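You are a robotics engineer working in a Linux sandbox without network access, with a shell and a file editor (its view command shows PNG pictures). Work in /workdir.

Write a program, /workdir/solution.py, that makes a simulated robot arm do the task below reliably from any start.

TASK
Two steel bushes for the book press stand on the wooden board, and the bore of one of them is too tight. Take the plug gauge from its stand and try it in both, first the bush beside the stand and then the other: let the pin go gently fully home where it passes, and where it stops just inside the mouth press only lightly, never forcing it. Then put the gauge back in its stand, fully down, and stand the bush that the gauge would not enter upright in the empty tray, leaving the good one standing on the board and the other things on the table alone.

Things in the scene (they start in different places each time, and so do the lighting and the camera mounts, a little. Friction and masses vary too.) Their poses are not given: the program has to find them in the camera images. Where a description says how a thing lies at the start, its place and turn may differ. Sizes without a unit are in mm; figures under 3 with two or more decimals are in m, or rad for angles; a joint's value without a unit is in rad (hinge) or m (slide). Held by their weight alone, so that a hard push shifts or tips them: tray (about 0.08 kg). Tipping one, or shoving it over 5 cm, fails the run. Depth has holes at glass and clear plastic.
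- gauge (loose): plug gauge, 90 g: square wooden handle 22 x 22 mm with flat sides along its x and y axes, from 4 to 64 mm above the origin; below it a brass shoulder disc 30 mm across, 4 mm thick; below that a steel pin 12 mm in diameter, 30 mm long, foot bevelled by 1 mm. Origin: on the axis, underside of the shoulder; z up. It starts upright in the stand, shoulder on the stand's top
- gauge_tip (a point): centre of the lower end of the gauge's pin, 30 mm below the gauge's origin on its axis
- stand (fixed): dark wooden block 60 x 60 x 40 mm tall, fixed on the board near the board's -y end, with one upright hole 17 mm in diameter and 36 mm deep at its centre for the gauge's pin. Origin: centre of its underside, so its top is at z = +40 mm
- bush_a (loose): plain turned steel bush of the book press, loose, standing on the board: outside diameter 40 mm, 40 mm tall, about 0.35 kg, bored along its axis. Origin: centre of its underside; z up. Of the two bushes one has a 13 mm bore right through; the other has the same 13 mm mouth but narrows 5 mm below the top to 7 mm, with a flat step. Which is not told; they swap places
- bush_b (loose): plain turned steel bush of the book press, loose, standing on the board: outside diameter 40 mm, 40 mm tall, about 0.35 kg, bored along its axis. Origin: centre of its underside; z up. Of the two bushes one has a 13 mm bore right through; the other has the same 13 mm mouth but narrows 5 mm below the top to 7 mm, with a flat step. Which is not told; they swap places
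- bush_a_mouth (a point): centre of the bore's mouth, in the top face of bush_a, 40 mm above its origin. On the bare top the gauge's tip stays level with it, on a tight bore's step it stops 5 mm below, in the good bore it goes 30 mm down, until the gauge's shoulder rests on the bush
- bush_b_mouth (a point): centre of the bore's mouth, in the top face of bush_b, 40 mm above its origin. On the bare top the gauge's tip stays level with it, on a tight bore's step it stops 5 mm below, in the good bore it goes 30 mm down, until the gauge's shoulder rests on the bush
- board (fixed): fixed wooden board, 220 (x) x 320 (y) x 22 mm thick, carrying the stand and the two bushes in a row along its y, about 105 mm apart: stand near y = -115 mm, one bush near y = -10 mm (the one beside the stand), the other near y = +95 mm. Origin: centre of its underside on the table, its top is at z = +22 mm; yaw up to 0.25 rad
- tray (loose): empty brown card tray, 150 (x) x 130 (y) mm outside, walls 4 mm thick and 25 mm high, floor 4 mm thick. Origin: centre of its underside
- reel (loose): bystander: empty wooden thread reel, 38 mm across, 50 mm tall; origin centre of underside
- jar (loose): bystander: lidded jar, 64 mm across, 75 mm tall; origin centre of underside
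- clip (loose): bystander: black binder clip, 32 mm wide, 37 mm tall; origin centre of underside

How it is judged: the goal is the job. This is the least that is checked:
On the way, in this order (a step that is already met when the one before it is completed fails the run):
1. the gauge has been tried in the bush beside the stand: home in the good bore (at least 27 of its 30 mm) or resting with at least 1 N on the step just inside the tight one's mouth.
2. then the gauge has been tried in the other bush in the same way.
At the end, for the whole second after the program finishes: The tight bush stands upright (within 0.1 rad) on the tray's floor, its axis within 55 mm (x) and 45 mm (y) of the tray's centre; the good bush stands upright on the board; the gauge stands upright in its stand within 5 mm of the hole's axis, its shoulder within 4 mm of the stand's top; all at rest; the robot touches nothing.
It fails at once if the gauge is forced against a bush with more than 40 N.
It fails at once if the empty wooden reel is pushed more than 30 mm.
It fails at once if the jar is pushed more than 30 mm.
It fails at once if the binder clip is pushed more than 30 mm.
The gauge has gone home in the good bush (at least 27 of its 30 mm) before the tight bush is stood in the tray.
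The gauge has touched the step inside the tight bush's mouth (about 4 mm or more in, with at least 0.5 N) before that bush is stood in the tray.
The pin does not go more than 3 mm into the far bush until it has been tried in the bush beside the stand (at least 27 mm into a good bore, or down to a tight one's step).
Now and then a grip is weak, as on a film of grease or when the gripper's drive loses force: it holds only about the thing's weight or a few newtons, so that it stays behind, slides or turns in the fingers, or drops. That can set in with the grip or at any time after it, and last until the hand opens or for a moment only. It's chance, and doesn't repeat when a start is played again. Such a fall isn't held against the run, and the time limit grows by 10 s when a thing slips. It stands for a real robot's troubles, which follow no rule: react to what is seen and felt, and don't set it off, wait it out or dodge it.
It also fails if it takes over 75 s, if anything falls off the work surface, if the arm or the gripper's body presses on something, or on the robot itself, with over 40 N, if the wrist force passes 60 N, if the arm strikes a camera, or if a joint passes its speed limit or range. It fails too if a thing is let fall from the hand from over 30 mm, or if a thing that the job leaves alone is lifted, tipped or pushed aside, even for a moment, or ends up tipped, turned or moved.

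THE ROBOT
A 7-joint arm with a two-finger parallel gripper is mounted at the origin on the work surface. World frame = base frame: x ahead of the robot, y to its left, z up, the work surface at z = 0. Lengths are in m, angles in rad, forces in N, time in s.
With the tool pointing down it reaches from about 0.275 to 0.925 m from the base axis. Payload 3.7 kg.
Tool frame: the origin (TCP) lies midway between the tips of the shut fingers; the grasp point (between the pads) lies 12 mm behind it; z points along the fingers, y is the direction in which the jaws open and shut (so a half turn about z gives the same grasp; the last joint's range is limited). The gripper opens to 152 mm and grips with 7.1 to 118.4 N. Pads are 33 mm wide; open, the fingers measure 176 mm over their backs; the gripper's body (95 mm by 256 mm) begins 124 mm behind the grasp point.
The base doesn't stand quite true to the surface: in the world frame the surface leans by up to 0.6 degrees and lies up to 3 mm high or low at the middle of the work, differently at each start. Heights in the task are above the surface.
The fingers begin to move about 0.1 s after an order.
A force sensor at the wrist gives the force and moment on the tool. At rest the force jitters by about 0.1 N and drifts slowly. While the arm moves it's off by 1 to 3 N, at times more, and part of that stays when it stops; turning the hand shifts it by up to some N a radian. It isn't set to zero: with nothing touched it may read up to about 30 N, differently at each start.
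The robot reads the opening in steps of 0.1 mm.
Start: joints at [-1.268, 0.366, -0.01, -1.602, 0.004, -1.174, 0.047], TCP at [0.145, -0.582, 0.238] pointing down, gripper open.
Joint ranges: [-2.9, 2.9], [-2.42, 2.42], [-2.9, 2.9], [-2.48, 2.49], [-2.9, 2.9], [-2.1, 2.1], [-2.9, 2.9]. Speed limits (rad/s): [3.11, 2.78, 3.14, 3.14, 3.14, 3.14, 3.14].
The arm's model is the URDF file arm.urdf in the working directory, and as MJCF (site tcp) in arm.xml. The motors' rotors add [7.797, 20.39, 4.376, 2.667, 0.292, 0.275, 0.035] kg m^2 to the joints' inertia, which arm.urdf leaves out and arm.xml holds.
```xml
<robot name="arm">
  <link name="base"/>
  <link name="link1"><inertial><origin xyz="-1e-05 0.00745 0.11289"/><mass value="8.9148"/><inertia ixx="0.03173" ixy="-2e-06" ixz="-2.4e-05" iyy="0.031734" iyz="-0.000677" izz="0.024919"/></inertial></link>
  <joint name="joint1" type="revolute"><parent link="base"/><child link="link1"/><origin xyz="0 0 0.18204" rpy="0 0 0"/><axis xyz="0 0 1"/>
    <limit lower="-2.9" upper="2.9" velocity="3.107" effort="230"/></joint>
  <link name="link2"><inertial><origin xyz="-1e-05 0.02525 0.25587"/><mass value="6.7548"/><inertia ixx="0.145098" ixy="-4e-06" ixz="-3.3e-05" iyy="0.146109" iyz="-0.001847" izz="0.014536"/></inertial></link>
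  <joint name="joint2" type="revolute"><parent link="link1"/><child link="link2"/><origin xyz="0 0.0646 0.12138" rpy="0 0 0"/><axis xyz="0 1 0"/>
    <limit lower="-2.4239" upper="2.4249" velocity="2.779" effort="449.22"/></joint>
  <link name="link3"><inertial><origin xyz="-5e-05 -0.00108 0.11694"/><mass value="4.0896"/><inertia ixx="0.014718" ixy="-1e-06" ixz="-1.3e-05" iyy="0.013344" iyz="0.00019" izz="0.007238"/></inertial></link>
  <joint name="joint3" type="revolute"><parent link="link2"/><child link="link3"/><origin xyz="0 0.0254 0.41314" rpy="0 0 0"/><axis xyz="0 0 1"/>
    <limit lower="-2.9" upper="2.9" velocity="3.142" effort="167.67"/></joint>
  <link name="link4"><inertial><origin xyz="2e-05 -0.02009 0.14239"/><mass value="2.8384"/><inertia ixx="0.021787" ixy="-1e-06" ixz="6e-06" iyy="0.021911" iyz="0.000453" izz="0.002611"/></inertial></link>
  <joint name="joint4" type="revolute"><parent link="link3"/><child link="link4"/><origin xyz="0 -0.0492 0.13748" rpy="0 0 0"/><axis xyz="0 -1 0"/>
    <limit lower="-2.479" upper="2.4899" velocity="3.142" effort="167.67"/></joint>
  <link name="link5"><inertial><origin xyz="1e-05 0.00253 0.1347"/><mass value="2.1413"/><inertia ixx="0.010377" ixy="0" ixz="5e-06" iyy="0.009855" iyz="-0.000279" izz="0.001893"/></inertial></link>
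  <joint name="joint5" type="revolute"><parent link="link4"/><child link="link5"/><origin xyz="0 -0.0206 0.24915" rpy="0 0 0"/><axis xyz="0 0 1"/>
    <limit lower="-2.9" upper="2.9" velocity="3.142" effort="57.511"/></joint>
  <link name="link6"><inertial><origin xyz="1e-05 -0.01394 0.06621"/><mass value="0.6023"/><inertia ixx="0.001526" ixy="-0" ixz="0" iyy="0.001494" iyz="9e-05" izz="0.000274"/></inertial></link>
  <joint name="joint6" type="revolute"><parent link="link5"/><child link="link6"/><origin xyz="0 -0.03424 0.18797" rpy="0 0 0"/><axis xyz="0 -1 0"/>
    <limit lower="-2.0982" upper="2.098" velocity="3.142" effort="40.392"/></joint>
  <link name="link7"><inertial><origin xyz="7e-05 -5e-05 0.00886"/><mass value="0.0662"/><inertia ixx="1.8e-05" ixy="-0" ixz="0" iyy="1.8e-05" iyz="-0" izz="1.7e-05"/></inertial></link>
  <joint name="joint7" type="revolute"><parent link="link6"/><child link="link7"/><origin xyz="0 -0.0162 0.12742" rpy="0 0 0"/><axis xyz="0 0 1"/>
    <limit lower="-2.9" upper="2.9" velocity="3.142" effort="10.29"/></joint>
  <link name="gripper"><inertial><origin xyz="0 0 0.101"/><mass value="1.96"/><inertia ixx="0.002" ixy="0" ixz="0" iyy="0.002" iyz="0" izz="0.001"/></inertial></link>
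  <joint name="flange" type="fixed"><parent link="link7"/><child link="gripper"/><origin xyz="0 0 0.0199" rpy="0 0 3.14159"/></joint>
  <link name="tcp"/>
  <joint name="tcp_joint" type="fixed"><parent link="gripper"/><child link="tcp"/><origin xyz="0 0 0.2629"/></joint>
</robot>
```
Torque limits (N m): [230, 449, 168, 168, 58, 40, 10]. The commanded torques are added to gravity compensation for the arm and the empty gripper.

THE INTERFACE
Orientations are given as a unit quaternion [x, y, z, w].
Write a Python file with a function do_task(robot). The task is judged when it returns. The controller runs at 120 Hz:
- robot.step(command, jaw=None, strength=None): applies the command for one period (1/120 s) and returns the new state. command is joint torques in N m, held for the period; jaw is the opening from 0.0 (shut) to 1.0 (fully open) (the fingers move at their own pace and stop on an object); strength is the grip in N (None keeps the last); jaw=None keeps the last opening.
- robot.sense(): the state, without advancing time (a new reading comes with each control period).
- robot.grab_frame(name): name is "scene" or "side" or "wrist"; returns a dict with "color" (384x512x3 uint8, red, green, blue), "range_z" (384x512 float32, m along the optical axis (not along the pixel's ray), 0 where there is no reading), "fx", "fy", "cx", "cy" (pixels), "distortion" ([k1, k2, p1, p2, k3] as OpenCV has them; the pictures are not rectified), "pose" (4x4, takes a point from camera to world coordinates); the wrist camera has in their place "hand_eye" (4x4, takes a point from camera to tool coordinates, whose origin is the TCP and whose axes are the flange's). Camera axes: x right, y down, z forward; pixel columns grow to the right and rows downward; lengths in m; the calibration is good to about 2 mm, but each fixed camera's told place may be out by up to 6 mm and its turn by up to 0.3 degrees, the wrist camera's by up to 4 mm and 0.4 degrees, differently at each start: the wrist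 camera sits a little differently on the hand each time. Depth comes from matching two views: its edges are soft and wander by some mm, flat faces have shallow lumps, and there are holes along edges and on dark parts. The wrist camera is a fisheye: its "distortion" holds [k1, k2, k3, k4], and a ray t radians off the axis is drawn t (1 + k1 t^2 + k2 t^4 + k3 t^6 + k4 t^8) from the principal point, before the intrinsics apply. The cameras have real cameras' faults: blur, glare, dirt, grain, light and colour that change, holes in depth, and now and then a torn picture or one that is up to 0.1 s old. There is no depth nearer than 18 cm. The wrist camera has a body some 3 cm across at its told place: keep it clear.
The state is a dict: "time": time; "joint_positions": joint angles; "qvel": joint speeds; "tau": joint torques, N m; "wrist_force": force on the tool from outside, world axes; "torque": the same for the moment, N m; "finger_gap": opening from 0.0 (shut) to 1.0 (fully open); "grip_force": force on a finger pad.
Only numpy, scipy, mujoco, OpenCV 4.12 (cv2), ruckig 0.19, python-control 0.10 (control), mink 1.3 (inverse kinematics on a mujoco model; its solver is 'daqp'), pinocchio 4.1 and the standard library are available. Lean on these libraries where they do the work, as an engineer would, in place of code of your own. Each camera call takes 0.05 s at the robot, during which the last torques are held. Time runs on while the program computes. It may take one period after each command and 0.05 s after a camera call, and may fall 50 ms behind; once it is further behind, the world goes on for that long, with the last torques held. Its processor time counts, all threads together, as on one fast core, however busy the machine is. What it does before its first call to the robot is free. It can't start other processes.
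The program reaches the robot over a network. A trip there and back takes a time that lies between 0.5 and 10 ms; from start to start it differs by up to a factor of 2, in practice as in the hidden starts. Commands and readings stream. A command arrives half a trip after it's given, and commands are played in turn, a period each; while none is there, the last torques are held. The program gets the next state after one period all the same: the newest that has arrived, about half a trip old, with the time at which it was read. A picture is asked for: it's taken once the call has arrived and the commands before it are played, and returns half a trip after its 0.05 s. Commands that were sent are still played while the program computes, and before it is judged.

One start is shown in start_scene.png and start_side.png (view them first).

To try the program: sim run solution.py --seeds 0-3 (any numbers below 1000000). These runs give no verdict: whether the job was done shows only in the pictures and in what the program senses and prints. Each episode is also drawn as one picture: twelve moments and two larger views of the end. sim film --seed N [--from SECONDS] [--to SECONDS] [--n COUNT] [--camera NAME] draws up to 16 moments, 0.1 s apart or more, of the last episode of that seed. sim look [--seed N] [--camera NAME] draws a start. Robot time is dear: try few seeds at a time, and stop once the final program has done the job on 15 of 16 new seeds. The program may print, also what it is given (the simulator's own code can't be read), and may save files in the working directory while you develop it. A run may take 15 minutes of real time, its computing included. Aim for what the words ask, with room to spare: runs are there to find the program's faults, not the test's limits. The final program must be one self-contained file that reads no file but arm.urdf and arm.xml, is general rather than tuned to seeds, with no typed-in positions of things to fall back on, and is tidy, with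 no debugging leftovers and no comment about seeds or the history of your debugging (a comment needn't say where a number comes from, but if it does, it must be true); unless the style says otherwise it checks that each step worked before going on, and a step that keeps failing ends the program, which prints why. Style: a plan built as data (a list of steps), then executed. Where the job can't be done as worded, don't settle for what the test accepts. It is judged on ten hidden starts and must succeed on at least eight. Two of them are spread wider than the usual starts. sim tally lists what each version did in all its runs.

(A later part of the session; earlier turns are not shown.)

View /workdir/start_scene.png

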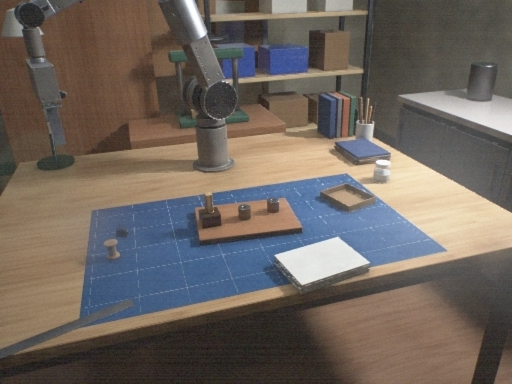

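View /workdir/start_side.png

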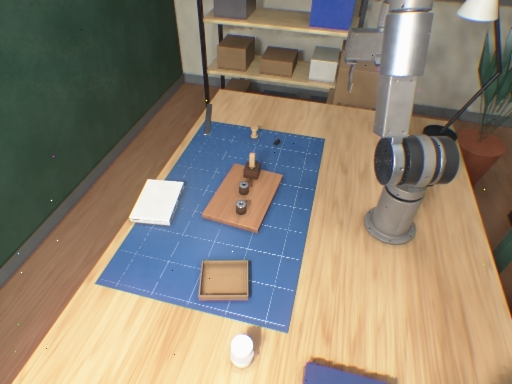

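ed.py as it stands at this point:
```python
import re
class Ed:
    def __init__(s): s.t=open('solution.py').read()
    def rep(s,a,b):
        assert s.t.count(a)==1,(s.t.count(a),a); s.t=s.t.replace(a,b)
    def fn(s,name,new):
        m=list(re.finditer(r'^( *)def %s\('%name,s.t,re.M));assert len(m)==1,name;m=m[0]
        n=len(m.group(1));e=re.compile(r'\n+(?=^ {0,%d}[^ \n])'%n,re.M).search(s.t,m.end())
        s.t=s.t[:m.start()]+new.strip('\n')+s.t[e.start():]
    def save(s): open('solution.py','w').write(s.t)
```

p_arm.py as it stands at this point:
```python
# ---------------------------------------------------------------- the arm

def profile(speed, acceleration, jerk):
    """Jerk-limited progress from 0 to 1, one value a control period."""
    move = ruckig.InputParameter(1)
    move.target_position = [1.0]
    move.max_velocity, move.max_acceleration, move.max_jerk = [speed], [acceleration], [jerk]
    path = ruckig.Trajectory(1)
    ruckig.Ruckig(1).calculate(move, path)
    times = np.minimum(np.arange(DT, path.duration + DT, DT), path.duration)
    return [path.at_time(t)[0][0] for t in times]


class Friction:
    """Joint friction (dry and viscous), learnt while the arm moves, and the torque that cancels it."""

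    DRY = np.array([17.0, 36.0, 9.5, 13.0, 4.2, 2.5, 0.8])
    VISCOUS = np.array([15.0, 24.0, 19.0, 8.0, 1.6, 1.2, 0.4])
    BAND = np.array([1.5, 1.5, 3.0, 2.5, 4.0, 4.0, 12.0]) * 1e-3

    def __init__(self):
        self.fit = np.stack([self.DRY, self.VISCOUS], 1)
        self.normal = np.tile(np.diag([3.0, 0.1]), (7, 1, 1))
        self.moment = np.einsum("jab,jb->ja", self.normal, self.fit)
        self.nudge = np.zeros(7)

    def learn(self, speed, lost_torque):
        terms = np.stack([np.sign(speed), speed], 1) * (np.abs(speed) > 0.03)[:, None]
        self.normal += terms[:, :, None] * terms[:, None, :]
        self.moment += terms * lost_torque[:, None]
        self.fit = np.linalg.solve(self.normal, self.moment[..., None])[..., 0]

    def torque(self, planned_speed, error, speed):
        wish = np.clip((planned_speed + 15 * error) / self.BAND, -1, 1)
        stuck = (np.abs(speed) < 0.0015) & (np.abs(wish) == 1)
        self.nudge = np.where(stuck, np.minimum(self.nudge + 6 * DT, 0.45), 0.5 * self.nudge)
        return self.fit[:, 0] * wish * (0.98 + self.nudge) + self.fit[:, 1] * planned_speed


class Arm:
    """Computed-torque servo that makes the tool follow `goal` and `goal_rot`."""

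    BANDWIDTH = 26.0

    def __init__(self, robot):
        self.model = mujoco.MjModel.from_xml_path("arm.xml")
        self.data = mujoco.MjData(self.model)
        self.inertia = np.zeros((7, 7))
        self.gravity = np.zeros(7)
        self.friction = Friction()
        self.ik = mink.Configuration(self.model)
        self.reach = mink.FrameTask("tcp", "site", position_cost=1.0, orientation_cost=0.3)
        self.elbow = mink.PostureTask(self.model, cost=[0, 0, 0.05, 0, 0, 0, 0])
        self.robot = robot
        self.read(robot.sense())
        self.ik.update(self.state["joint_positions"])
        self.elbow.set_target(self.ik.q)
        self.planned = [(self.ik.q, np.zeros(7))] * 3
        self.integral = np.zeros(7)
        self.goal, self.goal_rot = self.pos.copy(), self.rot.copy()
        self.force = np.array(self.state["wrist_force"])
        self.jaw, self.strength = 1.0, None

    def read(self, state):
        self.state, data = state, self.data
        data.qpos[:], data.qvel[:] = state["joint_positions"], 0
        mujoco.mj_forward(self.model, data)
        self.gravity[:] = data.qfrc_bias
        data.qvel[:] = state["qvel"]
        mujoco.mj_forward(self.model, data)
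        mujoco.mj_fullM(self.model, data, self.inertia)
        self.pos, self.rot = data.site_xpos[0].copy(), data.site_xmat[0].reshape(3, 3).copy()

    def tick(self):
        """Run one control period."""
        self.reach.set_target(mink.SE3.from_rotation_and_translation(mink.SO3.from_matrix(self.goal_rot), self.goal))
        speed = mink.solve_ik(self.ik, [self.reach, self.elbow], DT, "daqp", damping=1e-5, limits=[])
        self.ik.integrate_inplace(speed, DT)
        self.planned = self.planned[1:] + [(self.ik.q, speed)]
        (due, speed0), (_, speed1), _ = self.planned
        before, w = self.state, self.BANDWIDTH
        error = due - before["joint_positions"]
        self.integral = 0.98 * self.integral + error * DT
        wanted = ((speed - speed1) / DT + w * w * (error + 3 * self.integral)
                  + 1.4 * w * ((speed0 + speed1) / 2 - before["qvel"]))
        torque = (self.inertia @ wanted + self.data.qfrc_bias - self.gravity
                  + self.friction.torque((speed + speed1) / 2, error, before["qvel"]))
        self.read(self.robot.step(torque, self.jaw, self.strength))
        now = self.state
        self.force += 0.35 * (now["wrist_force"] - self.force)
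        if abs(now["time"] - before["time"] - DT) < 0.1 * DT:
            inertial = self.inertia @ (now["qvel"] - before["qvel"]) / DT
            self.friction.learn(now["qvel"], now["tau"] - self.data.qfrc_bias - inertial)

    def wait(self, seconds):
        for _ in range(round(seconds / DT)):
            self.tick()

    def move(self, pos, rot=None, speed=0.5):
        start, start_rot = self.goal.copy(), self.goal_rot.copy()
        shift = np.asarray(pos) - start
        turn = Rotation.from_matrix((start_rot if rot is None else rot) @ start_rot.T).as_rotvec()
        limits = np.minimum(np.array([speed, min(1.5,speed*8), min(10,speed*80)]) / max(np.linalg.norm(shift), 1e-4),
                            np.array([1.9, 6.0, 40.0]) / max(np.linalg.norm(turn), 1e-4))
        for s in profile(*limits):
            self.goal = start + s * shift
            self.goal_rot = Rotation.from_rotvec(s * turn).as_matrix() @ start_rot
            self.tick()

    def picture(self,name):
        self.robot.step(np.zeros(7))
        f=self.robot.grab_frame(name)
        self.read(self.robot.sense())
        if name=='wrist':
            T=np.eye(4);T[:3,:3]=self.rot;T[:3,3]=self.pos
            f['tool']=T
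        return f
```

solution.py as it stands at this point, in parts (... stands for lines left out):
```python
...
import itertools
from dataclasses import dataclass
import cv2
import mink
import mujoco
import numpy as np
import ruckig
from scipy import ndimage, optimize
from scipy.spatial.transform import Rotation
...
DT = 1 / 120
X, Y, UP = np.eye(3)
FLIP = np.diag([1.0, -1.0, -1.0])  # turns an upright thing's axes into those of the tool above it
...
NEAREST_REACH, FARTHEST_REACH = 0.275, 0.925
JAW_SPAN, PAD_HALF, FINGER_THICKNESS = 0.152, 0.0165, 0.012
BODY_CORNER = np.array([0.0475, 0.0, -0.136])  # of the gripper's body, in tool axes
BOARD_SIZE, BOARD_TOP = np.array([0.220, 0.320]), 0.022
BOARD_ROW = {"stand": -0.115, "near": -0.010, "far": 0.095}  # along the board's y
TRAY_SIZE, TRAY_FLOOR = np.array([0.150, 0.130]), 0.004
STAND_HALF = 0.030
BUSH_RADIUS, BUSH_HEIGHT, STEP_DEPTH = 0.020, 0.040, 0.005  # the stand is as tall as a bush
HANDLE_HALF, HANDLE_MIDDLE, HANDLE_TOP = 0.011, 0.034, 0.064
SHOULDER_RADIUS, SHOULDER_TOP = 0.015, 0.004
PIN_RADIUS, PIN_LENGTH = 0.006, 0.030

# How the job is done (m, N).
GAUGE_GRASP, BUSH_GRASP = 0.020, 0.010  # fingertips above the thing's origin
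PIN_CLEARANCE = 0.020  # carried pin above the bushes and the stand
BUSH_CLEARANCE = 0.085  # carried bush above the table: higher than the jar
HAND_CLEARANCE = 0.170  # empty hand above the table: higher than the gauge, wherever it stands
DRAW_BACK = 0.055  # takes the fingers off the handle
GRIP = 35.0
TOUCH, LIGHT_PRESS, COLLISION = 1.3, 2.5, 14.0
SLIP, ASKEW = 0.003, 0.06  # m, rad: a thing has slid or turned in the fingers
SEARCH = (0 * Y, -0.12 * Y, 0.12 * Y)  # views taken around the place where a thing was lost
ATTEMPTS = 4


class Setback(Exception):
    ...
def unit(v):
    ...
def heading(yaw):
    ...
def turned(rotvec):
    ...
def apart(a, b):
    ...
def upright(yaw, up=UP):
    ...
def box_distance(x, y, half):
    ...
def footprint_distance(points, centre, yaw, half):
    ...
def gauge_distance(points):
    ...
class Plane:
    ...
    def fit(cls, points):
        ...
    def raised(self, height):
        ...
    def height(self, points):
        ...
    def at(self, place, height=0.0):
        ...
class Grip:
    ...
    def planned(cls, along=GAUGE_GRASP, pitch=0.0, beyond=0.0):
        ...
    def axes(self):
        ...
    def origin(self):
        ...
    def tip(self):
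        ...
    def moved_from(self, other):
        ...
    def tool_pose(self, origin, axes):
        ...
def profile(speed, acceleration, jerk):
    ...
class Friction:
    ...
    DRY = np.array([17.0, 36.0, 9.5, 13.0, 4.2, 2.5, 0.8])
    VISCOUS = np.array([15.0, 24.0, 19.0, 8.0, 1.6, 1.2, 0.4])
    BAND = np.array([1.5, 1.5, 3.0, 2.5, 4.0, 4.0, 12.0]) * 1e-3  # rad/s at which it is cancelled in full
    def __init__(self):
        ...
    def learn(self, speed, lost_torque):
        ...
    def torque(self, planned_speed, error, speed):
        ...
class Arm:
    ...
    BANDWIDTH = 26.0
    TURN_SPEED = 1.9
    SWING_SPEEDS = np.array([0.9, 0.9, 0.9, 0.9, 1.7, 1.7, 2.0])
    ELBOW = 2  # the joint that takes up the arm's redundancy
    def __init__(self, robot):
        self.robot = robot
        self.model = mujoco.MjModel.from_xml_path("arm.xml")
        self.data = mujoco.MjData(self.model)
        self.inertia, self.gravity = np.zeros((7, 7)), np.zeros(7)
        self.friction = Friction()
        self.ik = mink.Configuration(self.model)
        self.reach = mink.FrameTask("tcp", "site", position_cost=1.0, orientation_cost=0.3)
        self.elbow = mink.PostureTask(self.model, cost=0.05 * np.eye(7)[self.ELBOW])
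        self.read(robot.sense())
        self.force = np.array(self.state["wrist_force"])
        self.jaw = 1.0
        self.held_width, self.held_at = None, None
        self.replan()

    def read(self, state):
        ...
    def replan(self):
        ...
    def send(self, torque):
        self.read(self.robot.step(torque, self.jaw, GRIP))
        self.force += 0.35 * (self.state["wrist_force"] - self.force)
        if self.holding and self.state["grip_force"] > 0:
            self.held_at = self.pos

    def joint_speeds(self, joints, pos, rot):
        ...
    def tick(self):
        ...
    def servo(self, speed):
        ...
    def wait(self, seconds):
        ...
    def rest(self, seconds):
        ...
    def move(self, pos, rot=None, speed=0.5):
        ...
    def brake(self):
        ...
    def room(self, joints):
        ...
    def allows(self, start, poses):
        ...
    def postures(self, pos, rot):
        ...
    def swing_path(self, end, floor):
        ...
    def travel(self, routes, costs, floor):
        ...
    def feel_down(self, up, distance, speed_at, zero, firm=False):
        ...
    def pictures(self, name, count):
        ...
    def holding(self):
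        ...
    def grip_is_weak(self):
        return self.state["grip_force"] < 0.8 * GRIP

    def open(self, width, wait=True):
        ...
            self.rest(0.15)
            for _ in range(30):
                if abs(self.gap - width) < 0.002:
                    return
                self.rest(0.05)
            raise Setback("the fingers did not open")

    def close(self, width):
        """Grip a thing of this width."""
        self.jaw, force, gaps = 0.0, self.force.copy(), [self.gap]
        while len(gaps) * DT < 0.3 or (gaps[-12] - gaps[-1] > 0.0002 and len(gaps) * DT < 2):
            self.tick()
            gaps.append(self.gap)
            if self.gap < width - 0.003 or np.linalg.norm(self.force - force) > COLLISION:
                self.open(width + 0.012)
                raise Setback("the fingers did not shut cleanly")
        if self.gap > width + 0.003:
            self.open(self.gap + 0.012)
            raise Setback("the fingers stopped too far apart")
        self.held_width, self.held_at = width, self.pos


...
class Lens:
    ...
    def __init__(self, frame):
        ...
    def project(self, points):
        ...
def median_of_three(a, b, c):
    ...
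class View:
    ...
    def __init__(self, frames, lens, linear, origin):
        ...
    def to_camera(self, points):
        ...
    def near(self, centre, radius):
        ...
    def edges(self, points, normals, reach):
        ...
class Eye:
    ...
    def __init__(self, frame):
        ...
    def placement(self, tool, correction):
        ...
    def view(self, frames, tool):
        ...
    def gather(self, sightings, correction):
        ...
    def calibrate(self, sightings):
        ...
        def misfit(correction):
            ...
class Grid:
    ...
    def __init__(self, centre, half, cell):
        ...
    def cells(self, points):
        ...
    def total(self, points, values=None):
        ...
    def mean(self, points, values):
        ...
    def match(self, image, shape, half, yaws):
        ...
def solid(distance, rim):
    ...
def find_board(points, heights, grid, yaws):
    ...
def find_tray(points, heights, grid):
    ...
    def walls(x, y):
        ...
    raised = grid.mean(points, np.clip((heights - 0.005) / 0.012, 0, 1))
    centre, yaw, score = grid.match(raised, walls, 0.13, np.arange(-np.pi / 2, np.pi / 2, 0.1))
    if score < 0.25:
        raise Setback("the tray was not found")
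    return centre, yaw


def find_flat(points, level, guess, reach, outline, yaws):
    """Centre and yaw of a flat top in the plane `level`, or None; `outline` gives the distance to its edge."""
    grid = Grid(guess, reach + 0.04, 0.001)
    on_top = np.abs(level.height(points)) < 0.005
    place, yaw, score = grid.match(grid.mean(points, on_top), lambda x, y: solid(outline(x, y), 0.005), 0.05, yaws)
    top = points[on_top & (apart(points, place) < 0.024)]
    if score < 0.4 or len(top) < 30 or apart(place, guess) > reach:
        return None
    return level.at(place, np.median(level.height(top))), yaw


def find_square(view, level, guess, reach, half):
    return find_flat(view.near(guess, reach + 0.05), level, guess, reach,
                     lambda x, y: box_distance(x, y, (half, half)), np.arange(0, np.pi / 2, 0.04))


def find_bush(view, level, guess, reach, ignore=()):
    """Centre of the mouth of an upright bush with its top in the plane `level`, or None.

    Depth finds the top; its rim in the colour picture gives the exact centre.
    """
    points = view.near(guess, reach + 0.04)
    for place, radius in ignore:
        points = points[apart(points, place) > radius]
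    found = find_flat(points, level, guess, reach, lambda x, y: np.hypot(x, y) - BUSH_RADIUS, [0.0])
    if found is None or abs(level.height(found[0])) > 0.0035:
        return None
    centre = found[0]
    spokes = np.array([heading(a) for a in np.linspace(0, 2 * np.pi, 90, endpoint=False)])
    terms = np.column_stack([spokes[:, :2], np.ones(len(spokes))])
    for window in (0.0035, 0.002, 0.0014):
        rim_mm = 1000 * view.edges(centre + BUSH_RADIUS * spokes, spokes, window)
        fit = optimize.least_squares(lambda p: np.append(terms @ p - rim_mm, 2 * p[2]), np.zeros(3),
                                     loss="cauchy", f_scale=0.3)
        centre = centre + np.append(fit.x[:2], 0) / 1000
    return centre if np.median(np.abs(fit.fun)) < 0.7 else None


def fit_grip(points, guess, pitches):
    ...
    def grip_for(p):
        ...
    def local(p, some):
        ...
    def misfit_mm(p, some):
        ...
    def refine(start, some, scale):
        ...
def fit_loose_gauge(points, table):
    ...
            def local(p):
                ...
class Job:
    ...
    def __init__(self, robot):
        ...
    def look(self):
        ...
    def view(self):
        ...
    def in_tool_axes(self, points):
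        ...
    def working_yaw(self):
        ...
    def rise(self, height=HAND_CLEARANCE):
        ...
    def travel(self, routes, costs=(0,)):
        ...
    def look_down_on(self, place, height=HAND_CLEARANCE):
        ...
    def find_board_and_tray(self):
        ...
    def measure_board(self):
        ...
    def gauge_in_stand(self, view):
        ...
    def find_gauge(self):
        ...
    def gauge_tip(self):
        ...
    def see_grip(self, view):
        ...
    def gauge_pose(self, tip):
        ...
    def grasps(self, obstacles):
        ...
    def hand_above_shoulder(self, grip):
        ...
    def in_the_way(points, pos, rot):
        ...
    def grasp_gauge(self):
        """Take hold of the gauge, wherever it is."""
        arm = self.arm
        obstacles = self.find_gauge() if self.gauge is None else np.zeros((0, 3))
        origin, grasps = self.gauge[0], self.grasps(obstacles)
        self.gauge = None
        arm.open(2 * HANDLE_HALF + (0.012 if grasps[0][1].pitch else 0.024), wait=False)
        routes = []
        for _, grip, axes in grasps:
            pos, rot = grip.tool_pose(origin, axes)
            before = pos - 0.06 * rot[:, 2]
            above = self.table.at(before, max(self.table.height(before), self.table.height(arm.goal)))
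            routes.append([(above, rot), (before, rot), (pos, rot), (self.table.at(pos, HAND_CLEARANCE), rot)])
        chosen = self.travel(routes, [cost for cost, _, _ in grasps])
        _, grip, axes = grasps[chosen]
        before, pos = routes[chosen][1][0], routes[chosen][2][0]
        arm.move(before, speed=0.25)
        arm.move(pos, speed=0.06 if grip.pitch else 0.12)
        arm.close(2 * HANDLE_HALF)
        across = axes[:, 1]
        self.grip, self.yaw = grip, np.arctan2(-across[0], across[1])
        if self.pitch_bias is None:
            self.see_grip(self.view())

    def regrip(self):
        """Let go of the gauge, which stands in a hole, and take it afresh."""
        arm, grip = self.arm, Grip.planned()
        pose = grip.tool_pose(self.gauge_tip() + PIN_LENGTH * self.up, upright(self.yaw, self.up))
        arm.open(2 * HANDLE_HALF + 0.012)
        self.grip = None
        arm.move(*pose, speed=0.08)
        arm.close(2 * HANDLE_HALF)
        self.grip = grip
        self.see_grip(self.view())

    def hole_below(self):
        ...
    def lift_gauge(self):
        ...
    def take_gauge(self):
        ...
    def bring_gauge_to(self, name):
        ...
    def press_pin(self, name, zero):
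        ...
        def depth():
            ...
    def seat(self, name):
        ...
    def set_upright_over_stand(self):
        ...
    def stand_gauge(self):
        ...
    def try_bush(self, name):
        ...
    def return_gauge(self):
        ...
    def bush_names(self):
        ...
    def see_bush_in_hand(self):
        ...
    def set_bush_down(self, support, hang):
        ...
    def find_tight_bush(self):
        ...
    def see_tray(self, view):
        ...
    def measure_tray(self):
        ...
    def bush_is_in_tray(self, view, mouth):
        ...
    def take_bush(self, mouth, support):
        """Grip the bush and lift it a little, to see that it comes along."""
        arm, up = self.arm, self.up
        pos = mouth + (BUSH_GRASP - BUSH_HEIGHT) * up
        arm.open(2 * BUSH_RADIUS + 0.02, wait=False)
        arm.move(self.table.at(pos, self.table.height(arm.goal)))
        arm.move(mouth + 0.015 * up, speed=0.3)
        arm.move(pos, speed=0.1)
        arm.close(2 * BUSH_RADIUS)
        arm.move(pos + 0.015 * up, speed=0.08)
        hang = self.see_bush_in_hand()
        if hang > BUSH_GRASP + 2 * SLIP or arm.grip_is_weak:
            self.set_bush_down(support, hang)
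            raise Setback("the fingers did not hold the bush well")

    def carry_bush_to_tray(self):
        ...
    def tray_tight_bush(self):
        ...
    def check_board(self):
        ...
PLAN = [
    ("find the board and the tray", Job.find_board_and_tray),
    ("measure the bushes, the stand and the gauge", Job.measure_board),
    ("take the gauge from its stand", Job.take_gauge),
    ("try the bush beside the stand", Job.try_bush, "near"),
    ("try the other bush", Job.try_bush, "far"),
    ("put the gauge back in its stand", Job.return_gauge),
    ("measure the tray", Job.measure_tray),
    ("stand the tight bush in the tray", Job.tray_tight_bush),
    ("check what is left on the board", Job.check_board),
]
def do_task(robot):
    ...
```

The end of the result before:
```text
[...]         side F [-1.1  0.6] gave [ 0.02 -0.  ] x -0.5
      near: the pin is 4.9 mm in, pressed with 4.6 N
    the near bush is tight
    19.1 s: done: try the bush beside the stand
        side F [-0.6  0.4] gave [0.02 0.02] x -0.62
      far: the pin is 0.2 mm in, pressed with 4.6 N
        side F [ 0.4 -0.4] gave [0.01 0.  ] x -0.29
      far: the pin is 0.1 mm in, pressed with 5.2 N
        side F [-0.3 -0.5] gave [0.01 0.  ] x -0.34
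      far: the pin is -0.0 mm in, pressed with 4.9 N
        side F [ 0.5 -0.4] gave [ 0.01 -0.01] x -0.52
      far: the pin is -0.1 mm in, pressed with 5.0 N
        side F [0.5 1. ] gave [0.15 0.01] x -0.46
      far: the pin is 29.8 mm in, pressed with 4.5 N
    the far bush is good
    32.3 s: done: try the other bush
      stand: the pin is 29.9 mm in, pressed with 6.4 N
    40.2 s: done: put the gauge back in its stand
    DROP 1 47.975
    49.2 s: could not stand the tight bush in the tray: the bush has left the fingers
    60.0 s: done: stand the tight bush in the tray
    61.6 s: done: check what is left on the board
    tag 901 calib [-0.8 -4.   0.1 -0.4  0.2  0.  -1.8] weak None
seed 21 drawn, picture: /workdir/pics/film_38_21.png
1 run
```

```bash
cd /workdir; cat > t12.py <<'E'
import pickle,glob
src=open('solution.py').read().replace("    return centre if np.median(np.abs(fit.fun)) < 0.7","    MAD.append(np.median(np.abs(fit.fun)))\n    return centre if np.median(np.abs(fit.fun)) < 0.7")
exec(src);m0=Grid.match;S=[];MAD=[]
def m(*a):r=m0(*a);S.append(r[2]);return r
Grid.match=m
for fn in sorted(glob.glob('d/r_*')):
    V,L,K,tp=pickle.load(open(fn,'rb'));eye=Eye(V[0][1]);eye.correction=V[-1][3];tb=Plane(tp,K['up']);tops=tb.raised(.062)
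    vs=[eye.view([f]*3,t) for _,f,t,c in V[:3]];S.clear();MAD.clear()
    st=find_square(vs[2],tops,K['stand'][0],.05,.03);g=find_square(vs[2],tops.raised(.064),st[0],.007,.011)
    row=heading(K['board'][1]+np.pi/2)
    for v in vs[:2]:
        for k in('near','far'):find_bush(v,tops,K['board'][0]+row*BOARD_ROW[k],.05)
    f=L[0,7:10].copy();u=f.copy();mx=0;at=0
    for l in L:
        f+=.35*(l[7:10]-f);u+=.02*(f-u);d=np.linalg.norm(f-u)
        if d>mx:mx,at=d,l[0]
    print(fn,np.round(S,2),np.round(MAD,2),'gauge-stand',((g[0]-st[0])*1e3).round(1),'hp %.1f @%.1f'%(mx,at))
E
python t12.py
```

```text
d/r_1.pkl [0.56 0.91 0.79 0.84 0.79 0.84] [0.16 0.12 0.17 0.16] gauge-stand [-0.5  0.5 63.6] hp 10.0 @37.8
d/r_125.pkl [0.59 0.9  0.79 0.85 0.79 0.82] [0.14 0.17 0.19 0.12] gauge-stand [-0.5  0.5 63.3] hp 9.0 @37.8
d/r_191.pkl [0.56 0.89 0.79 0.88 0.77 0.87] [0.2  0.2  0.37 0.16] gauge-stand [ 0.5 -0.5 63.8] hp 6.6 @37.1
d/r_201.pkl [0.58 0.89 0.8  0.84 0.81 0.81] [0.22 0.12 0.24 0.21] gauge-stand [ 0.5  0.5 63.6] hp 5.5 @36.9
d/r_287.pkl [0.54 0.86 0.84 0.81 0.83 0.78] [0.13 0.17 0.11 0.21] gauge-stand [ 0.5 -0.5 63.5] hp 7.4 @49.4
d/r_37.pkl [0.57 0.9  0.81 0.85 0.79 0.86] [0.2  0.17 0.22 0.13] gauge-stand [-0.5  0.5 63.7] hp 7.1 @38.2
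d/r_441.pkl [0.57 0.89 0.81 0.82 0.86 0.79] [0.27 0.13 0.21 0.16] gauge-stand [ 0.5  0.5 63.7] hp 7.8 @39.6
d/r_452.pkl [0.56 0.91 0.84 0.81 0.84 0.82] [0.16 0.15 0.19 0.14] gauge-stand [-0.5  0.5 63.3] hp 5.1 @39.8
d/r_651.pkl [0.52 0.88 0.84 0.85 0.78 0.86] [0.28 0.25 0.2  0.18] gauge-stand [-0.5 -0.5 64.1] hp 7.0 @36.8
d/r_839.pkl [0.59 0.9  0.81 0.82 0.85 0.81] [0.19 0.2  0.17 0.2 ] gauge-stand [ 0.5 -0.5 63.8] hp 10.5 @64.0
d/r_857.pkl [0.56 0.89 0.78 0.86 0.79 0.84] [0.22 0.17 0.19 0.17] gauge-stand [-0.5 -0.5 63.8] hp 6.4 @24.9
d/r_901.pkl [0.59 0.86 0.87 0.81 0.85 0.79] [0.19 0.25 0.3  0.17] gauge-stand [ 0.5  0.5 63.5] hp 6.4 @57.8
d/r_964.pkl [0.57 0.9  0.81 0.84 0.81 0.86] [0.22 0.2  0.29 0.12] gauge-stand [-1.5  0.5 63.6] hp 8.6 @58.0
```

```bash
cd /workdir; python - <<'E'
from ed import *
e=Ed()
e.rep('def find_flat(points, level, guess, reach, outline, yaws):','def find_flat(points, level, guess, reach, outline, yaws, least_score):')
e.rep('if score < 0.4 or len(top)','if score < least_score or len(top)')
e.rep('np.arange(0, np.pi / 2, 0.04))','np.arange(0, np.pi / 2, 0.04), 0.25)')
e.rep('BUSH_RADIUS, [0.0])','BUSH_RADIUS, [0.0], 0.45)')
e.rep('GRIP = 35.0\n','LIGHT_GRIP, FIRM_GRIP = 20.0, 35.0\n')
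e.rep('self.jaw = 1.0','self.jaw, self.strength = 1.0, LIGHT_GRIP')
e.rep('self.jaw, GRIP))','self.jaw, self.strength))')
e.rep('0.8 * GRIP','0.8 * self.strength')
e.rep('def close(self, width):','def close(self, width, strength):')
e.rep('        self.jaw, force, gaps = 0.0, self.force.copy(), [self.gap]\n','        self.jaw, self.strength = 0.0, strength\n        force, gaps = self.force.copy(), [self.gap]\n')
e.rep('''        arm.close(2 * HANDLE_HALF)
        across''','''        arm.close(2 * HANDLE_HALF, FIRM_GRIP if grip.pitch else LIGHT_GRIP)
        across''')
e.rep('arm.close(2 * HANDLE_HALF)\n','arm.close(2 * HANDLE_HALF, LIGHT_GRIP)\n')
e.rep('arm.close(2 * BUSH_RADIUS)','arm.close(2 * BUSH_RADIUS, FIRM_GRIP)')
e.save()
E
sed -n '/^class Job/,$p' solution.py; awk 'length>120{print FILENAME": "FNR}' solution.py; wc -l solution.py
```

```text
class Job:
    """What is known about the scene, and the steps. A step can be begun again after a setback."""

    def __init__(self, robot):
        self.arm = Arm(robot)
        self.eye = None
        self.overview = None  # what the fixed cameras saw around the board: points, heights and their grid
        self.board = self.tray = self.stand = None  # each a centre and a yaw
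        self.table = self.tops = None  # planes: the table, and the tops of the bushes and the stand
        self.up = UP
        self.mouths = {}  # of the stand's hole and the two bores
        self.gauge = None  # origin and axes, while it is out of the hand and its pose is known
        self.grip = None  # while it is in the hand
        self.yaw = None  # of the gauge in the hand
        self.pitch_bias = None  # of fit_grip, measured on a gauge known to stand upright
        self.passes = {}  # for each bush tried: did the pin go home?

    # Looking and getting about.

    def look(self):
        self.arm.wait(0.1)
        return self.view()

    def view(self):
        frames = self.arm.pictures("wrist", 3)
        return self.eye.view(frames, (self.arm.pos, self.arm.rot))

    def in_tool_axes(self, points):
        return (points - self.arm.pos) @ self.arm.rot

    def working_yaw(self):
        """The tool's yaw for which the jaws shut across the row and the camera looks along it."""
        return self.board[1] + np.pi / 2

    def rise(self, height=HAND_CLEARANCE):
        missing = height - self.table.height(self.arm.goal)
        if missing > 0.002:
            self.arm.move(self.arm.goal + missing * self.up, speed=0.25)

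    def travel(self, routes, costs=(0,)):
        return self.arm.travel(routes, costs, floor=HAND_CLEARANCE - 0.015)

    def look_down_on(self, place, height=HAND_CLEARANCE):
        """Take a view with the empty hand raised and the camera above `place`."""
        self.rise()
        self.arm.open(0.14, wait=False)
        rot = upright(self.working_yaw(), self.up) @ FLIP
        pos = self.table.at(place - rot @ self.eye.told[:3, 3], height)
        self.travel([[(pos, rot)]])
        return self.look()

    # Finding things.

    def find_board_and_tray(self):
        points, heights = [], []
        for name in ("scene", "side"):
            frames = self.arm.pictures(name, 3)
            pose = np.asarray(frames[0]["pose"])
            seen = View(frames, Lens(frames[0]), pose[:3, :3], pose[:3, 3]).near(0 * X, FARTHEST_REACH)
            seen = seen[(np.abs(seen[:, 2]) < 0.15) & (apart(seen, 0 * X) > NEAREST_REACH - 0.05) & (seen[:, 0] > 0)]
            points.append(seen)
            heights.append(Plane.fit(seen[np.abs(seen[:, 2]) < 0.015]).height(seen))
        points, heights, grid = np.vstack(points), np.concatenate(heights), Grid(0.5 * X, 0.8, 0.005)
        self.board = find_board(points, heights, grid, np.arange(-0.6, 0.61, 0.05))
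        off_board = footprint_distance(points, *self.board, BOARD_SIZE / 2) > 0.005
        self.overview = points[off_board], heights[off_board], grid
        self.tray = find_tray(*self.overview)
        self.eye = Eye(self.arm.pictures("wrist", 1)[0])

    def measure_board(self):
        """See the bushes from opposite sides, which calibrates the wrist camera, then the stand and the gauge."""
        centre, board_yaw = self.board
        row = heading(board_yaw + np.pi / 2)
        guesses = {name: centre + along * row for name, along in BOARD_ROW.items()}
        sightings, taken = [], []
        for turn, along in ((-1.5, 0.01), (1.5, 0.04), (1.5, -0.075)):
            rot = upright(board_yaw + turn) @ FLIP
            pos = centre + along * row - rot @ self.eye.told[:3, 3]
            self.arm.move(np.append(pos[:2], HAND_CLEARANCE - 0.015), rot)
            view = self.look()
            board = Plane.fit(view.near(centre, 0.09))
            found = {name: find_bush(view, board.raised(BUSH_HEIGHT), guesses[name], 0.05)
                     for name in ("near", "far") if abs(BOARD_ROW[name] - along) < 0.12}
            marks = {name: view.to_camera(mouth) for name, mouth in found.items() if mouth is not None}
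            taken.append((view.frames, (self.arm.pos, self.arm.rot)))
            sightings.append((taken[-1][1], view.linear.T @ board.normal, marks))
        if not sightings[0][2] or len({**sightings[1][2], **sightings[2][2]}) < 2:
            raise Setback("the bushes were not both seen")
        self.up, self.mouths = self.eye.calibrate(sightings)

        views = [self.eye.view(*t) for t in taken]
        self.table = Plane(Plane.fit(views[-1].near(centre, 0.09)).point, self.up).raised(-BOARD_TOP)
        self.tops = self.table.raised(BOARD_TOP + BUSH_HEIGHT)
        points = np.vstack([view.near(centre, 0.24)[::2] for view in views])
        self.board = find_board(points, self.table.height(points), Grid(centre, 0.24, 0.003),
                                board_yaw + np.arange(-0.06, 0.061, 0.015))
        self.stand = find_square(views[-1], self.tops, guesses["stand"], 0.05, STAND_HALF)
        if self.stand is None:
            raise Setback("the stand was not seen")
        self.gauge = self.gauge_in_stand(views[-1])
        self.mouths["stand"] = self.tops.at((self.stand[0] + self.gauge[0]) / 2)

    def gauge_in_stand(self, view):
        found = find_square(view, self.tops.raised(HANDLE_TOP), self.stand[0], 0.007, HANDLE_HALF)
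        if found is None or abs(self.tops.height(found[0]) - HANDLE_TOP) > 0.0025:
            raise Setback("the gauge was not seen fully down in its stand")
        return self.tops.at(found[0] - HANDLE_TOP * self.up), upright(found[1], self.up)

    def find_gauge(self):
        """Look for the gauge where the hand last had it; returns the points of all else that stands there."""
        last = self.mouths["stand"] if self.arm.held_at is None else self.arm.held_at
        for offset in SEARCH:
            points = self.look_down_on(last + offset, HAND_CLEARANCE + 0.01).near(last + offset, 0.2)
            heights = self.table.height(points)
            points, heights = (a[(heights > 0.006) & (heights < HAND_CLEARANCE)] for a in (points, heights))
            tall = footprint_distance(points, *self.stand, (STAND_HALF, STAND_HALF)) < 0.004
            for name in ("near", "far"):
                tall |= apart(points, self.mouths[name]) < BUSH_RADIUS + 0.004
            on_board = footprint_distance(points, *self.board, BOARD_SIZE / 2) < 0.005
            loose = heights > 0.006 + np.where(tall, BOARD_TOP + BUSH_HEIGHT, on_board * BOARD_TOP)
            self.gauge = fit_loose_gauge(points[loose], self.table) if loose.sum() > 150 else None
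            if self.gauge is not None:
                return points[gauge_distance((points - self.gauge[0]) @ self.gauge[1]) > 0.004]
        raise Setback("the gauge was not found")

    # Handling the gauge.

    def gauge_tip(self):
        return self.arm.pos + self.arm.rot @ self.grip.tip

    def see_grip(self, view):
        """Measure how the gauge sits in the fingers; returns how far its tip has moved there."""
        if not self.arm.holding:
            self.grip = None
            raise Setback("the gauge has left the fingers")
        points = view.near(self.arm.pos, 0.09)
        points = self.in_tool_axes(points[self.tops.height(points) > 0.007])
        seen = (fit_grip(points, self.grip, (0, -0.15, 0.15))
                or fit_grip(points, self.grip, np.arange(-1.2, 1.21, 0.15)))
        if seen is None:
            raise Setback("the gauge was not seen in the fingers")
        if self.pitch_bias is None:
            self.pitch_bias = np.clip(seen.pitch, -0.04, 0.04)
        seen.pitch -= self.pitch_bias
        if abs(seen.pitch) < 0.035:  # no more than the lumps in the depth
            seen.pitch = 0.0
        moved, self.grip = seen.moved_from(self.grip), seen
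        return moved

    def gauge_pose(self, tip):
        """The tool pose that holds the gauge upright with its tip at `tip`."""
        return self.grip.tool_pose(tip + PIN_LENGTH * self.up, upright(self.yaw, self.up))

    def grasps(self, obstacles):
        """Ways to take the gauge, best first: (cost, grip, the gauge's axes turned to suit the grip).

        A lying gauge is taken with the tool leaning over its handle, so that a further lean sets it upright.
        """
        origin, axes = self.gauge
        tilt = np.arccos(np.clip(axes[:, 2] @ self.up, -1, 1))
        quarters = [axes @ turned(n * np.pi / 2 * UP) for n in range(4)]
        if tilt < 0.4:
            wanted = heading(np.arctan2(origin[1], origin[0]) + 1.4)
            return sorted(((1 - sides[:, 0] @ wanted, Grip.planned(), sides) for sides in quarters),
                          key=lambda option: option[0])
        options = []
        for sides in sorted(quarters, key=lambda sides: abs(sides[:, 1] @ self.up))[:2]:
            for lean in (0.5, 0.3, 0.1):
                pitch = min(tilt - lean, 1.53) * np.sign(sides[:, 0] @ self.up)
                beyond = 0.008 - PAD_HALF * np.sin(tilt - abs(pitch))  # the pads' lower corners stay off the ground
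                grips = [Grip.planned(along, pitch, beyond) for along in (0.036, 0.044, 0.028, 0.052)]
                grips = [grip for grip in grips if self.hand_above_shoulder(grip) > 0.008]
                costs = [self.in_the_way(obstacles, *grip.tool_pose(origin, sides)) // 8 for grip in grips]
                if grips:
                    options.append((min(costs) + abs(pitch), grips[np.argmin(costs)], sides))
        if not options:
            raise Setback("the gauge lies so that it can't be set upright")
        return sorted(options, key=lambda option: option[0])

    def hand_above_shoulder(self, grip):
        """How far the gripper's body and the camera stay above the shoulder of the gauge held upright."""
        camera = self.eye.told[:3, 3] + 0.02 * X
        corners = np.array([camera, BODY_CORNER, BODY_CORNER * [-1, 1, 1]])
        return ((corners - grip.origin) @ grip.axes[:, 2]).min()

    @staticmethod
    def in_the_way(points, pos, rot):
        """How many of the points the fingers, a little wider open than the handle, would meet on the way to a pose."""
        x, y, z = ((points - pos) @ rot).T
        return np.sum((np.abs(x) < PAD_HALF + 0.002) & (z < 0.002)
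                      & (np.abs(y) < HANDLE_HALF + 0.007 + FINGER_THICKNESS - 0.2 * z))

    def grasp_gauge(self):
        """Take hold of the gauge, wherever it is."""
        arm = self.arm
        obstacles = self.find_gauge() if self.gauge is None else np.zeros((0, 3))
        origin, grasps = self.gauge[0], self.grasps(obstacles)
        self.gauge = None
        arm.open(2 * HANDLE_HALF + (0.012 if grasps[0][1].pitch else 0.024), wait=False)
        routes = []
        for _, grip, axes in grasps:
            pos, rot = grip.tool_pose(origin, axes)
            before = pos - 0.06 * rot[:, 2]
            above = self.table.at(before, max(self.table.height(before), self.table.height(arm.goal)))
            routes.append([(above, rot), (before, rot), (pos, rot), (self.table.at(pos, HAND_CLEARANCE), rot)])
        chosen = self.travel(routes, [cost for cost, _, _ in grasps])
        _, grip, axes = grasps[chosen]
        before, pos = routes[chosen][1][0], routes[chosen][2][0]
        arm.move(before, speed=0.25)
        arm.move(pos, speed=0.06 if grip.pitch else 0.12)
        arm.close(2 * HANDLE_HALF, FIRM_GRIP if grip.pitch else LIGHT_GRIP)
        across = axes[:, 1]
        self.grip, self.yaw = grip, np.arctan2(-across[0], across[1])
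        if self.pitch_bias is None:
            self.see_grip(self.view())

    def regrip(self):
        """Let go of the gauge, which stands in a hole, and take it afresh."""
        arm, grip = self.arm, Grip.planned()
        pose = grip.tool_pose(self.gauge_tip() + PIN_LENGTH * self.up, upright(self.yaw, self.up))
        arm.open(2 * HANDLE_HALF + 0.012)
        self.grip = None
        arm.move(*pose, speed=0.08)
        arm.close(2 * HANDLE_HALF, LIGHT_GRIP)
        self.grip = grip
        self.see_grip(self.view())

    def hole_below(self):
        """The name of the hole that the pin is in or over, or None."""
        return next((name for name, mouth in self.mouths.items() if apart(self.gauge_tip(), mouth) < 0.005), None)

    def lift_gauge(self):
        """Draw the gauge clear of the tops; where it slides instead, it is put down and taken afresh."""
        for _ in range(ATTEMPTS):
            missing = PIN_CLEARANCE - self.tops.height(self.gauge_tip())
            if missing < 0.006:
                return
            self.arm.move(self.arm.goal + missing * self.up, speed=0.09)
            hole = self.hole_below()
            if self.see_grip(self.look()) > SLIP and hole:
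                print("the gauge slid in the fingers as it was lifted: taking it afresh")
                self.seat(hole)
                self.regrip()
        raise Setback("the gauge keeps sliding in the fingers")

    def take_gauge(self):
        """Have the gauge upright in the hand, clear of everything. One held askew goes back to the stand first."""
        for _ in range(ATTEMPTS):
            if self.grip is None:
                self.grasp_gauge()
            self.lift_gauge()
            if abs(self.grip.pitch) <= ASKEW:
                return
            self.stand_gauge()
        raise Setback("the gauge could not be taken upright")

    def bring_gauge_to(self, name):
        """Carry the gauge to a hole; at a bush, stop short of it to measure it and the grip in one view."""
        tip = self.mouths[name] + PIN_CLEARANCE * self.up
        if name != "stand":
            tip = tip - 0.05 * heading(self.yaw)
        self.arm.move(*self.gauge_pose(tip), speed=0.2)
        view = self.look()
        if self.see_grip(view) > SLIP:
            print("the gauge slid in the fingers as it was carried")
        if name != "stand":
            mouth = find_bush(view, self.tops, self.mouths[name], 0.04)
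            if mouth is None:
                raise Setback(f"the {name} bush was not seen")
            shift = mouth - self.mouths[name]
            self.mouths[name] = self.mouths[name] + shift * (0.5 if np.linalg.norm(shift) < 0.0012 else 1.0)

    def press_pin(self, name, zero):
        """Lower the pin until it stops; returns the force on it and whether that came up to a light press."""
        arm, up, mouth = self.arm, self.up, self.mouths[name]
        depths = np.array([-4, -2, 2, 3, 6.5, 8, 26, 28]) / 1000
        speeds = np.array([12, 7, 7, 4, 4, 20, 20, 4] if name != "stand" else [15, 10, 10, 25, 25, 25, 25, 5]) / 1000

        def depth():
            return (mouth - self.gauge_tip()) @ up

        if arm.feel_down(up, PIN_LENGTH + 0.003 - depth(), lambda: np.interp(depth(), depths, speeds), zero):
            if (arm.rest(0.15) - zero) @ up < LIGHT_PRESS:
                arm.feel_down(up, 0.0015, lambda: 0.002, zero, firm=True)
        force = arm.rest(0.15) - zero
        return force, force @ up > 0.8 * LIGHT_PRESS

    def seat(self, name):
        """Put the pin in a hole as far as it goes with a light press; returns the depth and if the grip held.

        A pin that lands on the rim is lifted and moved the way the rim pushes it, or else round a ring.
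        """
        arm, up, mouth = self.arm, self.up, self.mouths[name]
        pitch = 0.003 if name == "stand" else 0.0014
        ring = [pitch * heading(self.yaw + a) for a in np.array([0, 3, 1, 4, 2, 5]) * np.pi / 3]
        aim, zero = mouth, None
        for _ in range(9):
            if zero is None and (self.gauge_tip() - mouth) @ up > 0:
                arm.move(*self.gauge_pose(aim + 0.003 * up), speed=0.12)
                arm.wait(0.1)
            if zero is None:
                zero = arm.rest(0.12)
            force, firm = self.press_pin(name, zero)
            moved = self.see_grip(self.view())
            slid = moved > 0.001
            depth = (mouth - self.gauge_tip()) @ up
            print(f"  {name}: the pin is {depth * 1000:.1f} mm in, pressed with {force @ up:.1f} N")
            on_step = name != "stand" and abs(depth - STEP_DEPTH) < 0.0018
            if depth > PIN_LENGTH - 0.002 or (on_step and (firm or slid)):
                return depth, firm and not slid
            if depth > 0.003 and not firm:
                continue
            if moved > SLIP and not firm:
                self.regrip()
            side = force - (force @ up) * up
            if np.linalg.norm(side) > max(0.7, 0.2 * force @ up):
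                aim = self.tops.at(self.gauge_tip() + 0.5 * pitch * unit(side), self.tops.height(mouth))
            elif depth < 0.003 and ring:
                aim = mouth + ring.pop(0)
            arm.move(arm.goal + (max(depth, 0) + 0.003) * up, speed=0.04)
            zero = None
        raise Setback(f"the pin would not go into the {name} hole")

    def set_upright_over_stand(self):
        """Turn a gauge that is held askew upright, well above everything, leaning the hand any way the arm allows."""
        self.rise()
        mouth, yaws = self.mouths["stand"], np.arange(10) * np.pi / 5
        routes = []
        for yaw in yaws:
            home, rot = self.grip.tool_pose(mouth, upright(yaw, self.up))
            back = home - DRAW_BACK * rot[:, 2]
            above, back_above = (self.table.at(pos, HAND_CLEARANCE) for pos in (home, back))
            routes.append([(pos, rot) for pos in (above, home, back, back_above)])
        self.yaw = yaws[self.travel(routes, np.zeros(len(routes)))]

    def stand_gauge(self):
        """Put the held gauge in its stand, let go and draw back."""
        arm = self.arm
        if abs(self.grip.pitch) > 0.2:
            self.set_upright_over_stand()
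        self.bring_gauge_to("stand")
        self.seat("stand")
        arm.open(2 * HANDLE_HALF + 0.02)
        self.grip = None
        arm.move(arm.goal - DRAW_BACK * arm.goal_rot[:, 2], speed=0.2)
        self.gauge = self.gauge_in_stand(self.look_down_on(self.mouths["stand"] + 0.04 * heading(self.working_yaw())))

    def try_bush(self, name):
        self.take_gauge()
        self.bring_gauge_to(name)
        if abs(self.grip.pitch) > ASKEW:
            raise Setback("the gauge has turned in the fingers")
        depth, held = self.seat(name)
        if not held or self.arm.grip_is_weak or self.grip.moved_from(Grip.planned()) > 2 * SLIP:
            print("the fingers don't hold the gauge well: taking it afresh")
            self.regrip()
            self.arm.move(self.arm.goal + 0.002 * self.up, speed=0.03)
            depth, held = self.seat(name)
        if not held:
            raise Setback("the gauge keeps sliding in the fingers")
        self.passes[name] = depth > PIN_LENGTH / 2
        print(f"the {name} bush is {'good' if self.passes[name] else 'tight'}")

    def return_gauge(self):
        if self.grip is None:
            self.grasp_gauge()
        self.lift_gauge()
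        self.stand_gauge()

    # Handling the tight bush.

    def bush_names(self):
        """The names of the tight bush and the good one."""
        if sorted(self.passes.values()) != [False, True]:
            raise Setback("the gauge did not tell one bush from the other")
        return sorted(self.passes, key=self.passes.get)

    def see_bush_in_hand(self):
        """How far the lowest point of the held bush is below the fingertips."""
        points = self.in_tool_axes(self.look().near(self.arm.pos, 0.03))
        if not self.arm.holding:
            raise Setback("the bush has left the fingers")
        radius = np.hypot(points[:, 0], points[:, 1])
        top = Plane.fit(points[(radius > 0.009) & (radius < 0.016) & (np.abs(points[:, 1]) < 0.012)
                               & (np.abs(points[:, 2] + 0.015) < 0.03)])
        return top.at(0 * X)[2] + BUSH_HEIGHT + BUSH_RADIUS * np.hypot(*top.normal[:2])

    def set_bush_down(self, support, hang):
        """Lower the bush until it stands on the plane `support` and let go."""
        arm = self.arm
        gap = support.height(arm.goal) - hang
        if gap > 0.006:
            arm.move(arm.goal - (gap - 0.005) * self.up, speed=0.12)
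        arm.wait(0.1)
        touched = arm.feel_down(self.up, support.height(arm.goal) - 0.003, lambda: 0.007, arm.rest(0.12))
        arm.rest(0.1)
        if touched and support.height(arm.pos) - hang > 0.008:
            raise Setback("the bush came down on something")
        arm.open(2 * BUSH_RADIUS + 0.016)

    def find_tight_bush(self):
        """Find the tight bush upright near where it was last known; returns the view and the plane it stands on."""
        tight, good = self.bush_names()
        ignore = [(self.mouths[good], BUSH_RADIUS + 0.003), (self.mouths["stand"], 1.45 * STAND_HALF)]
        for offset in SEARCH:
            place = self.mouths[tight] + offset
            view = self.look_down_on(place)
            for base in (BOARD_TOP, TRAY_FLOOR, 0.0):
                mouth = find_bush(view, self.table.raised(base + BUSH_HEIGHT), place, 0.12, ignore)
                if mouth is not None:
                    self.mouths[tight] = mouth
                    return view, self.table.raised(self.table.height(mouth) - BUSH_HEIGHT)
        raise Setback("the tight bush was not found standing upright")

    def see_tray(self, view):
        points = view.near(self.tray[0], 0.17)
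        points = points[self.table.height(points) < 0.035]
        self.tray = find_tray(points, self.table.height(points), Grid(self.tray[0], 0.17, 0.004))

    def measure_tray(self):
        """Confirm the tray from close by; if it isn't there, the next best place in the overview is tried."""
        view = self.look_down_on(self.tray[0])
        try:
            self.see_tray(view)
        except Setback:
            points, heights, grid = self.overview
            elsewhere = apart(points, self.tray[0]) > 0.1
            self.overview = points[elsewhere], heights[elsewhere], grid
            self.tray = find_tray(*self.overview)
            raise

    def bush_is_in_tray(self, view, mouth):
        if apart(mouth, self.tray[0]) > 0.08:
            return False
        self.see_tray(view)
        return footprint_distance(mouth, *self.tray, TRAY_SIZE / 2) < -BUSH_RADIUS / 2

    def take_bush(self, mouth, support):
        """Grip the bush and lift it a little, to see that it comes along."""
        arm, up = self.arm, self.up
        pos = mouth + (BUSH_GRASP - BUSH_HEIGHT) * up
        arm.open(2 * BUSH_RADIUS + 0.02, wait=False)
        arm.move(self.table.at(pos, self.table.height(arm.goal)))
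        arm.move(mouth + 0.015 * up, speed=0.3)
        arm.move(pos, speed=0.1)
        arm.close(2 * BUSH_RADIUS, FIRM_GRIP)
        arm.move(pos + 0.015 * up, speed=0.08)
        hang = self.see_bush_in_hand()
        if hang > BUSH_GRASP + 2 * SLIP or arm.grip_is_weak:
            self.set_bush_down(support, hang)
            raise Setback("the fingers did not hold the bush well")

    def carry_bush_to_tray(self):
        height = BUSH_CLEARANCE + BUSH_GRASP
        self.rise(height)
        if self.arm.holding:
            self.arm.move(self.table.at(self.tray[0], height), speed=0.25)
        self.set_bush_down(self.table.raised(TRAY_FLOOR), self.see_bush_in_hand())

    def tray_tight_bush(self):
        tight = self.bush_names()[0]
        for _ in range(ATTEMPTS):
            if not self.arm.holding:
                view, support = self.find_tight_bush()
                if self.bush_is_in_tray(view, self.mouths[tight]):
                    return
                self.take_bush(self.mouths[tight], support)
            try:
                self.carry_bush_to_tray()
            finally:
                self.mouths[tight] = self.arm.held_at
        raise Setback("the bush was not seen standing in the tray")

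    def check_board(self):
        good = self.bush_names()[1]
        view = self.look_down_on(0.4 * self.mouths[good] + 0.6 * self.mouths["stand"])
        if find_bush(view, self.tops, self.mouths[good], 0.04) is None:
            raise Setback("the good bush was not seen standing on the board")
        self.gauge_in_stand(view)


PLAN = [
    ("find the board and the tray", Job.find_board_and_tray),
    ("measure the bushes, the stand and the gauge", Job.measure_board),
    ("take the gauge from its stand", Job.take_gauge),
    ("try the bush beside the stand", Job.try_bush, "near"),
    ("try the other bush", Job.try_bush, "far"),
    ("put the gauge back in its stand", Job.return_gauge),
    ("measure the tray", Job.measure_tray),
    ("stand the tight bush in the tray", Job.tray_tight_bush),
    ("check what is left on the board", Job.check_board),
]


def do_task(robot):
    job = Job(robot)
    for title, action, *arguments in PLAN:
        for attempt in range(1, ATTEMPTS + 1):
            try:
                action(job, *arguments)
            except Setback as setback:
                print(f"{job.arm.state['time']:.1f} s: could not {title}: {setback}")
                if attempt == ATTEMPTS:
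                    print("giving up")
                    job.arm.rest(0.1)
                    return
            else:
                print(f"{job.arm.state['time']:.1f} s: done: {title}")
                break
    job.arm.rest(0.1)
1219 solution.py
```

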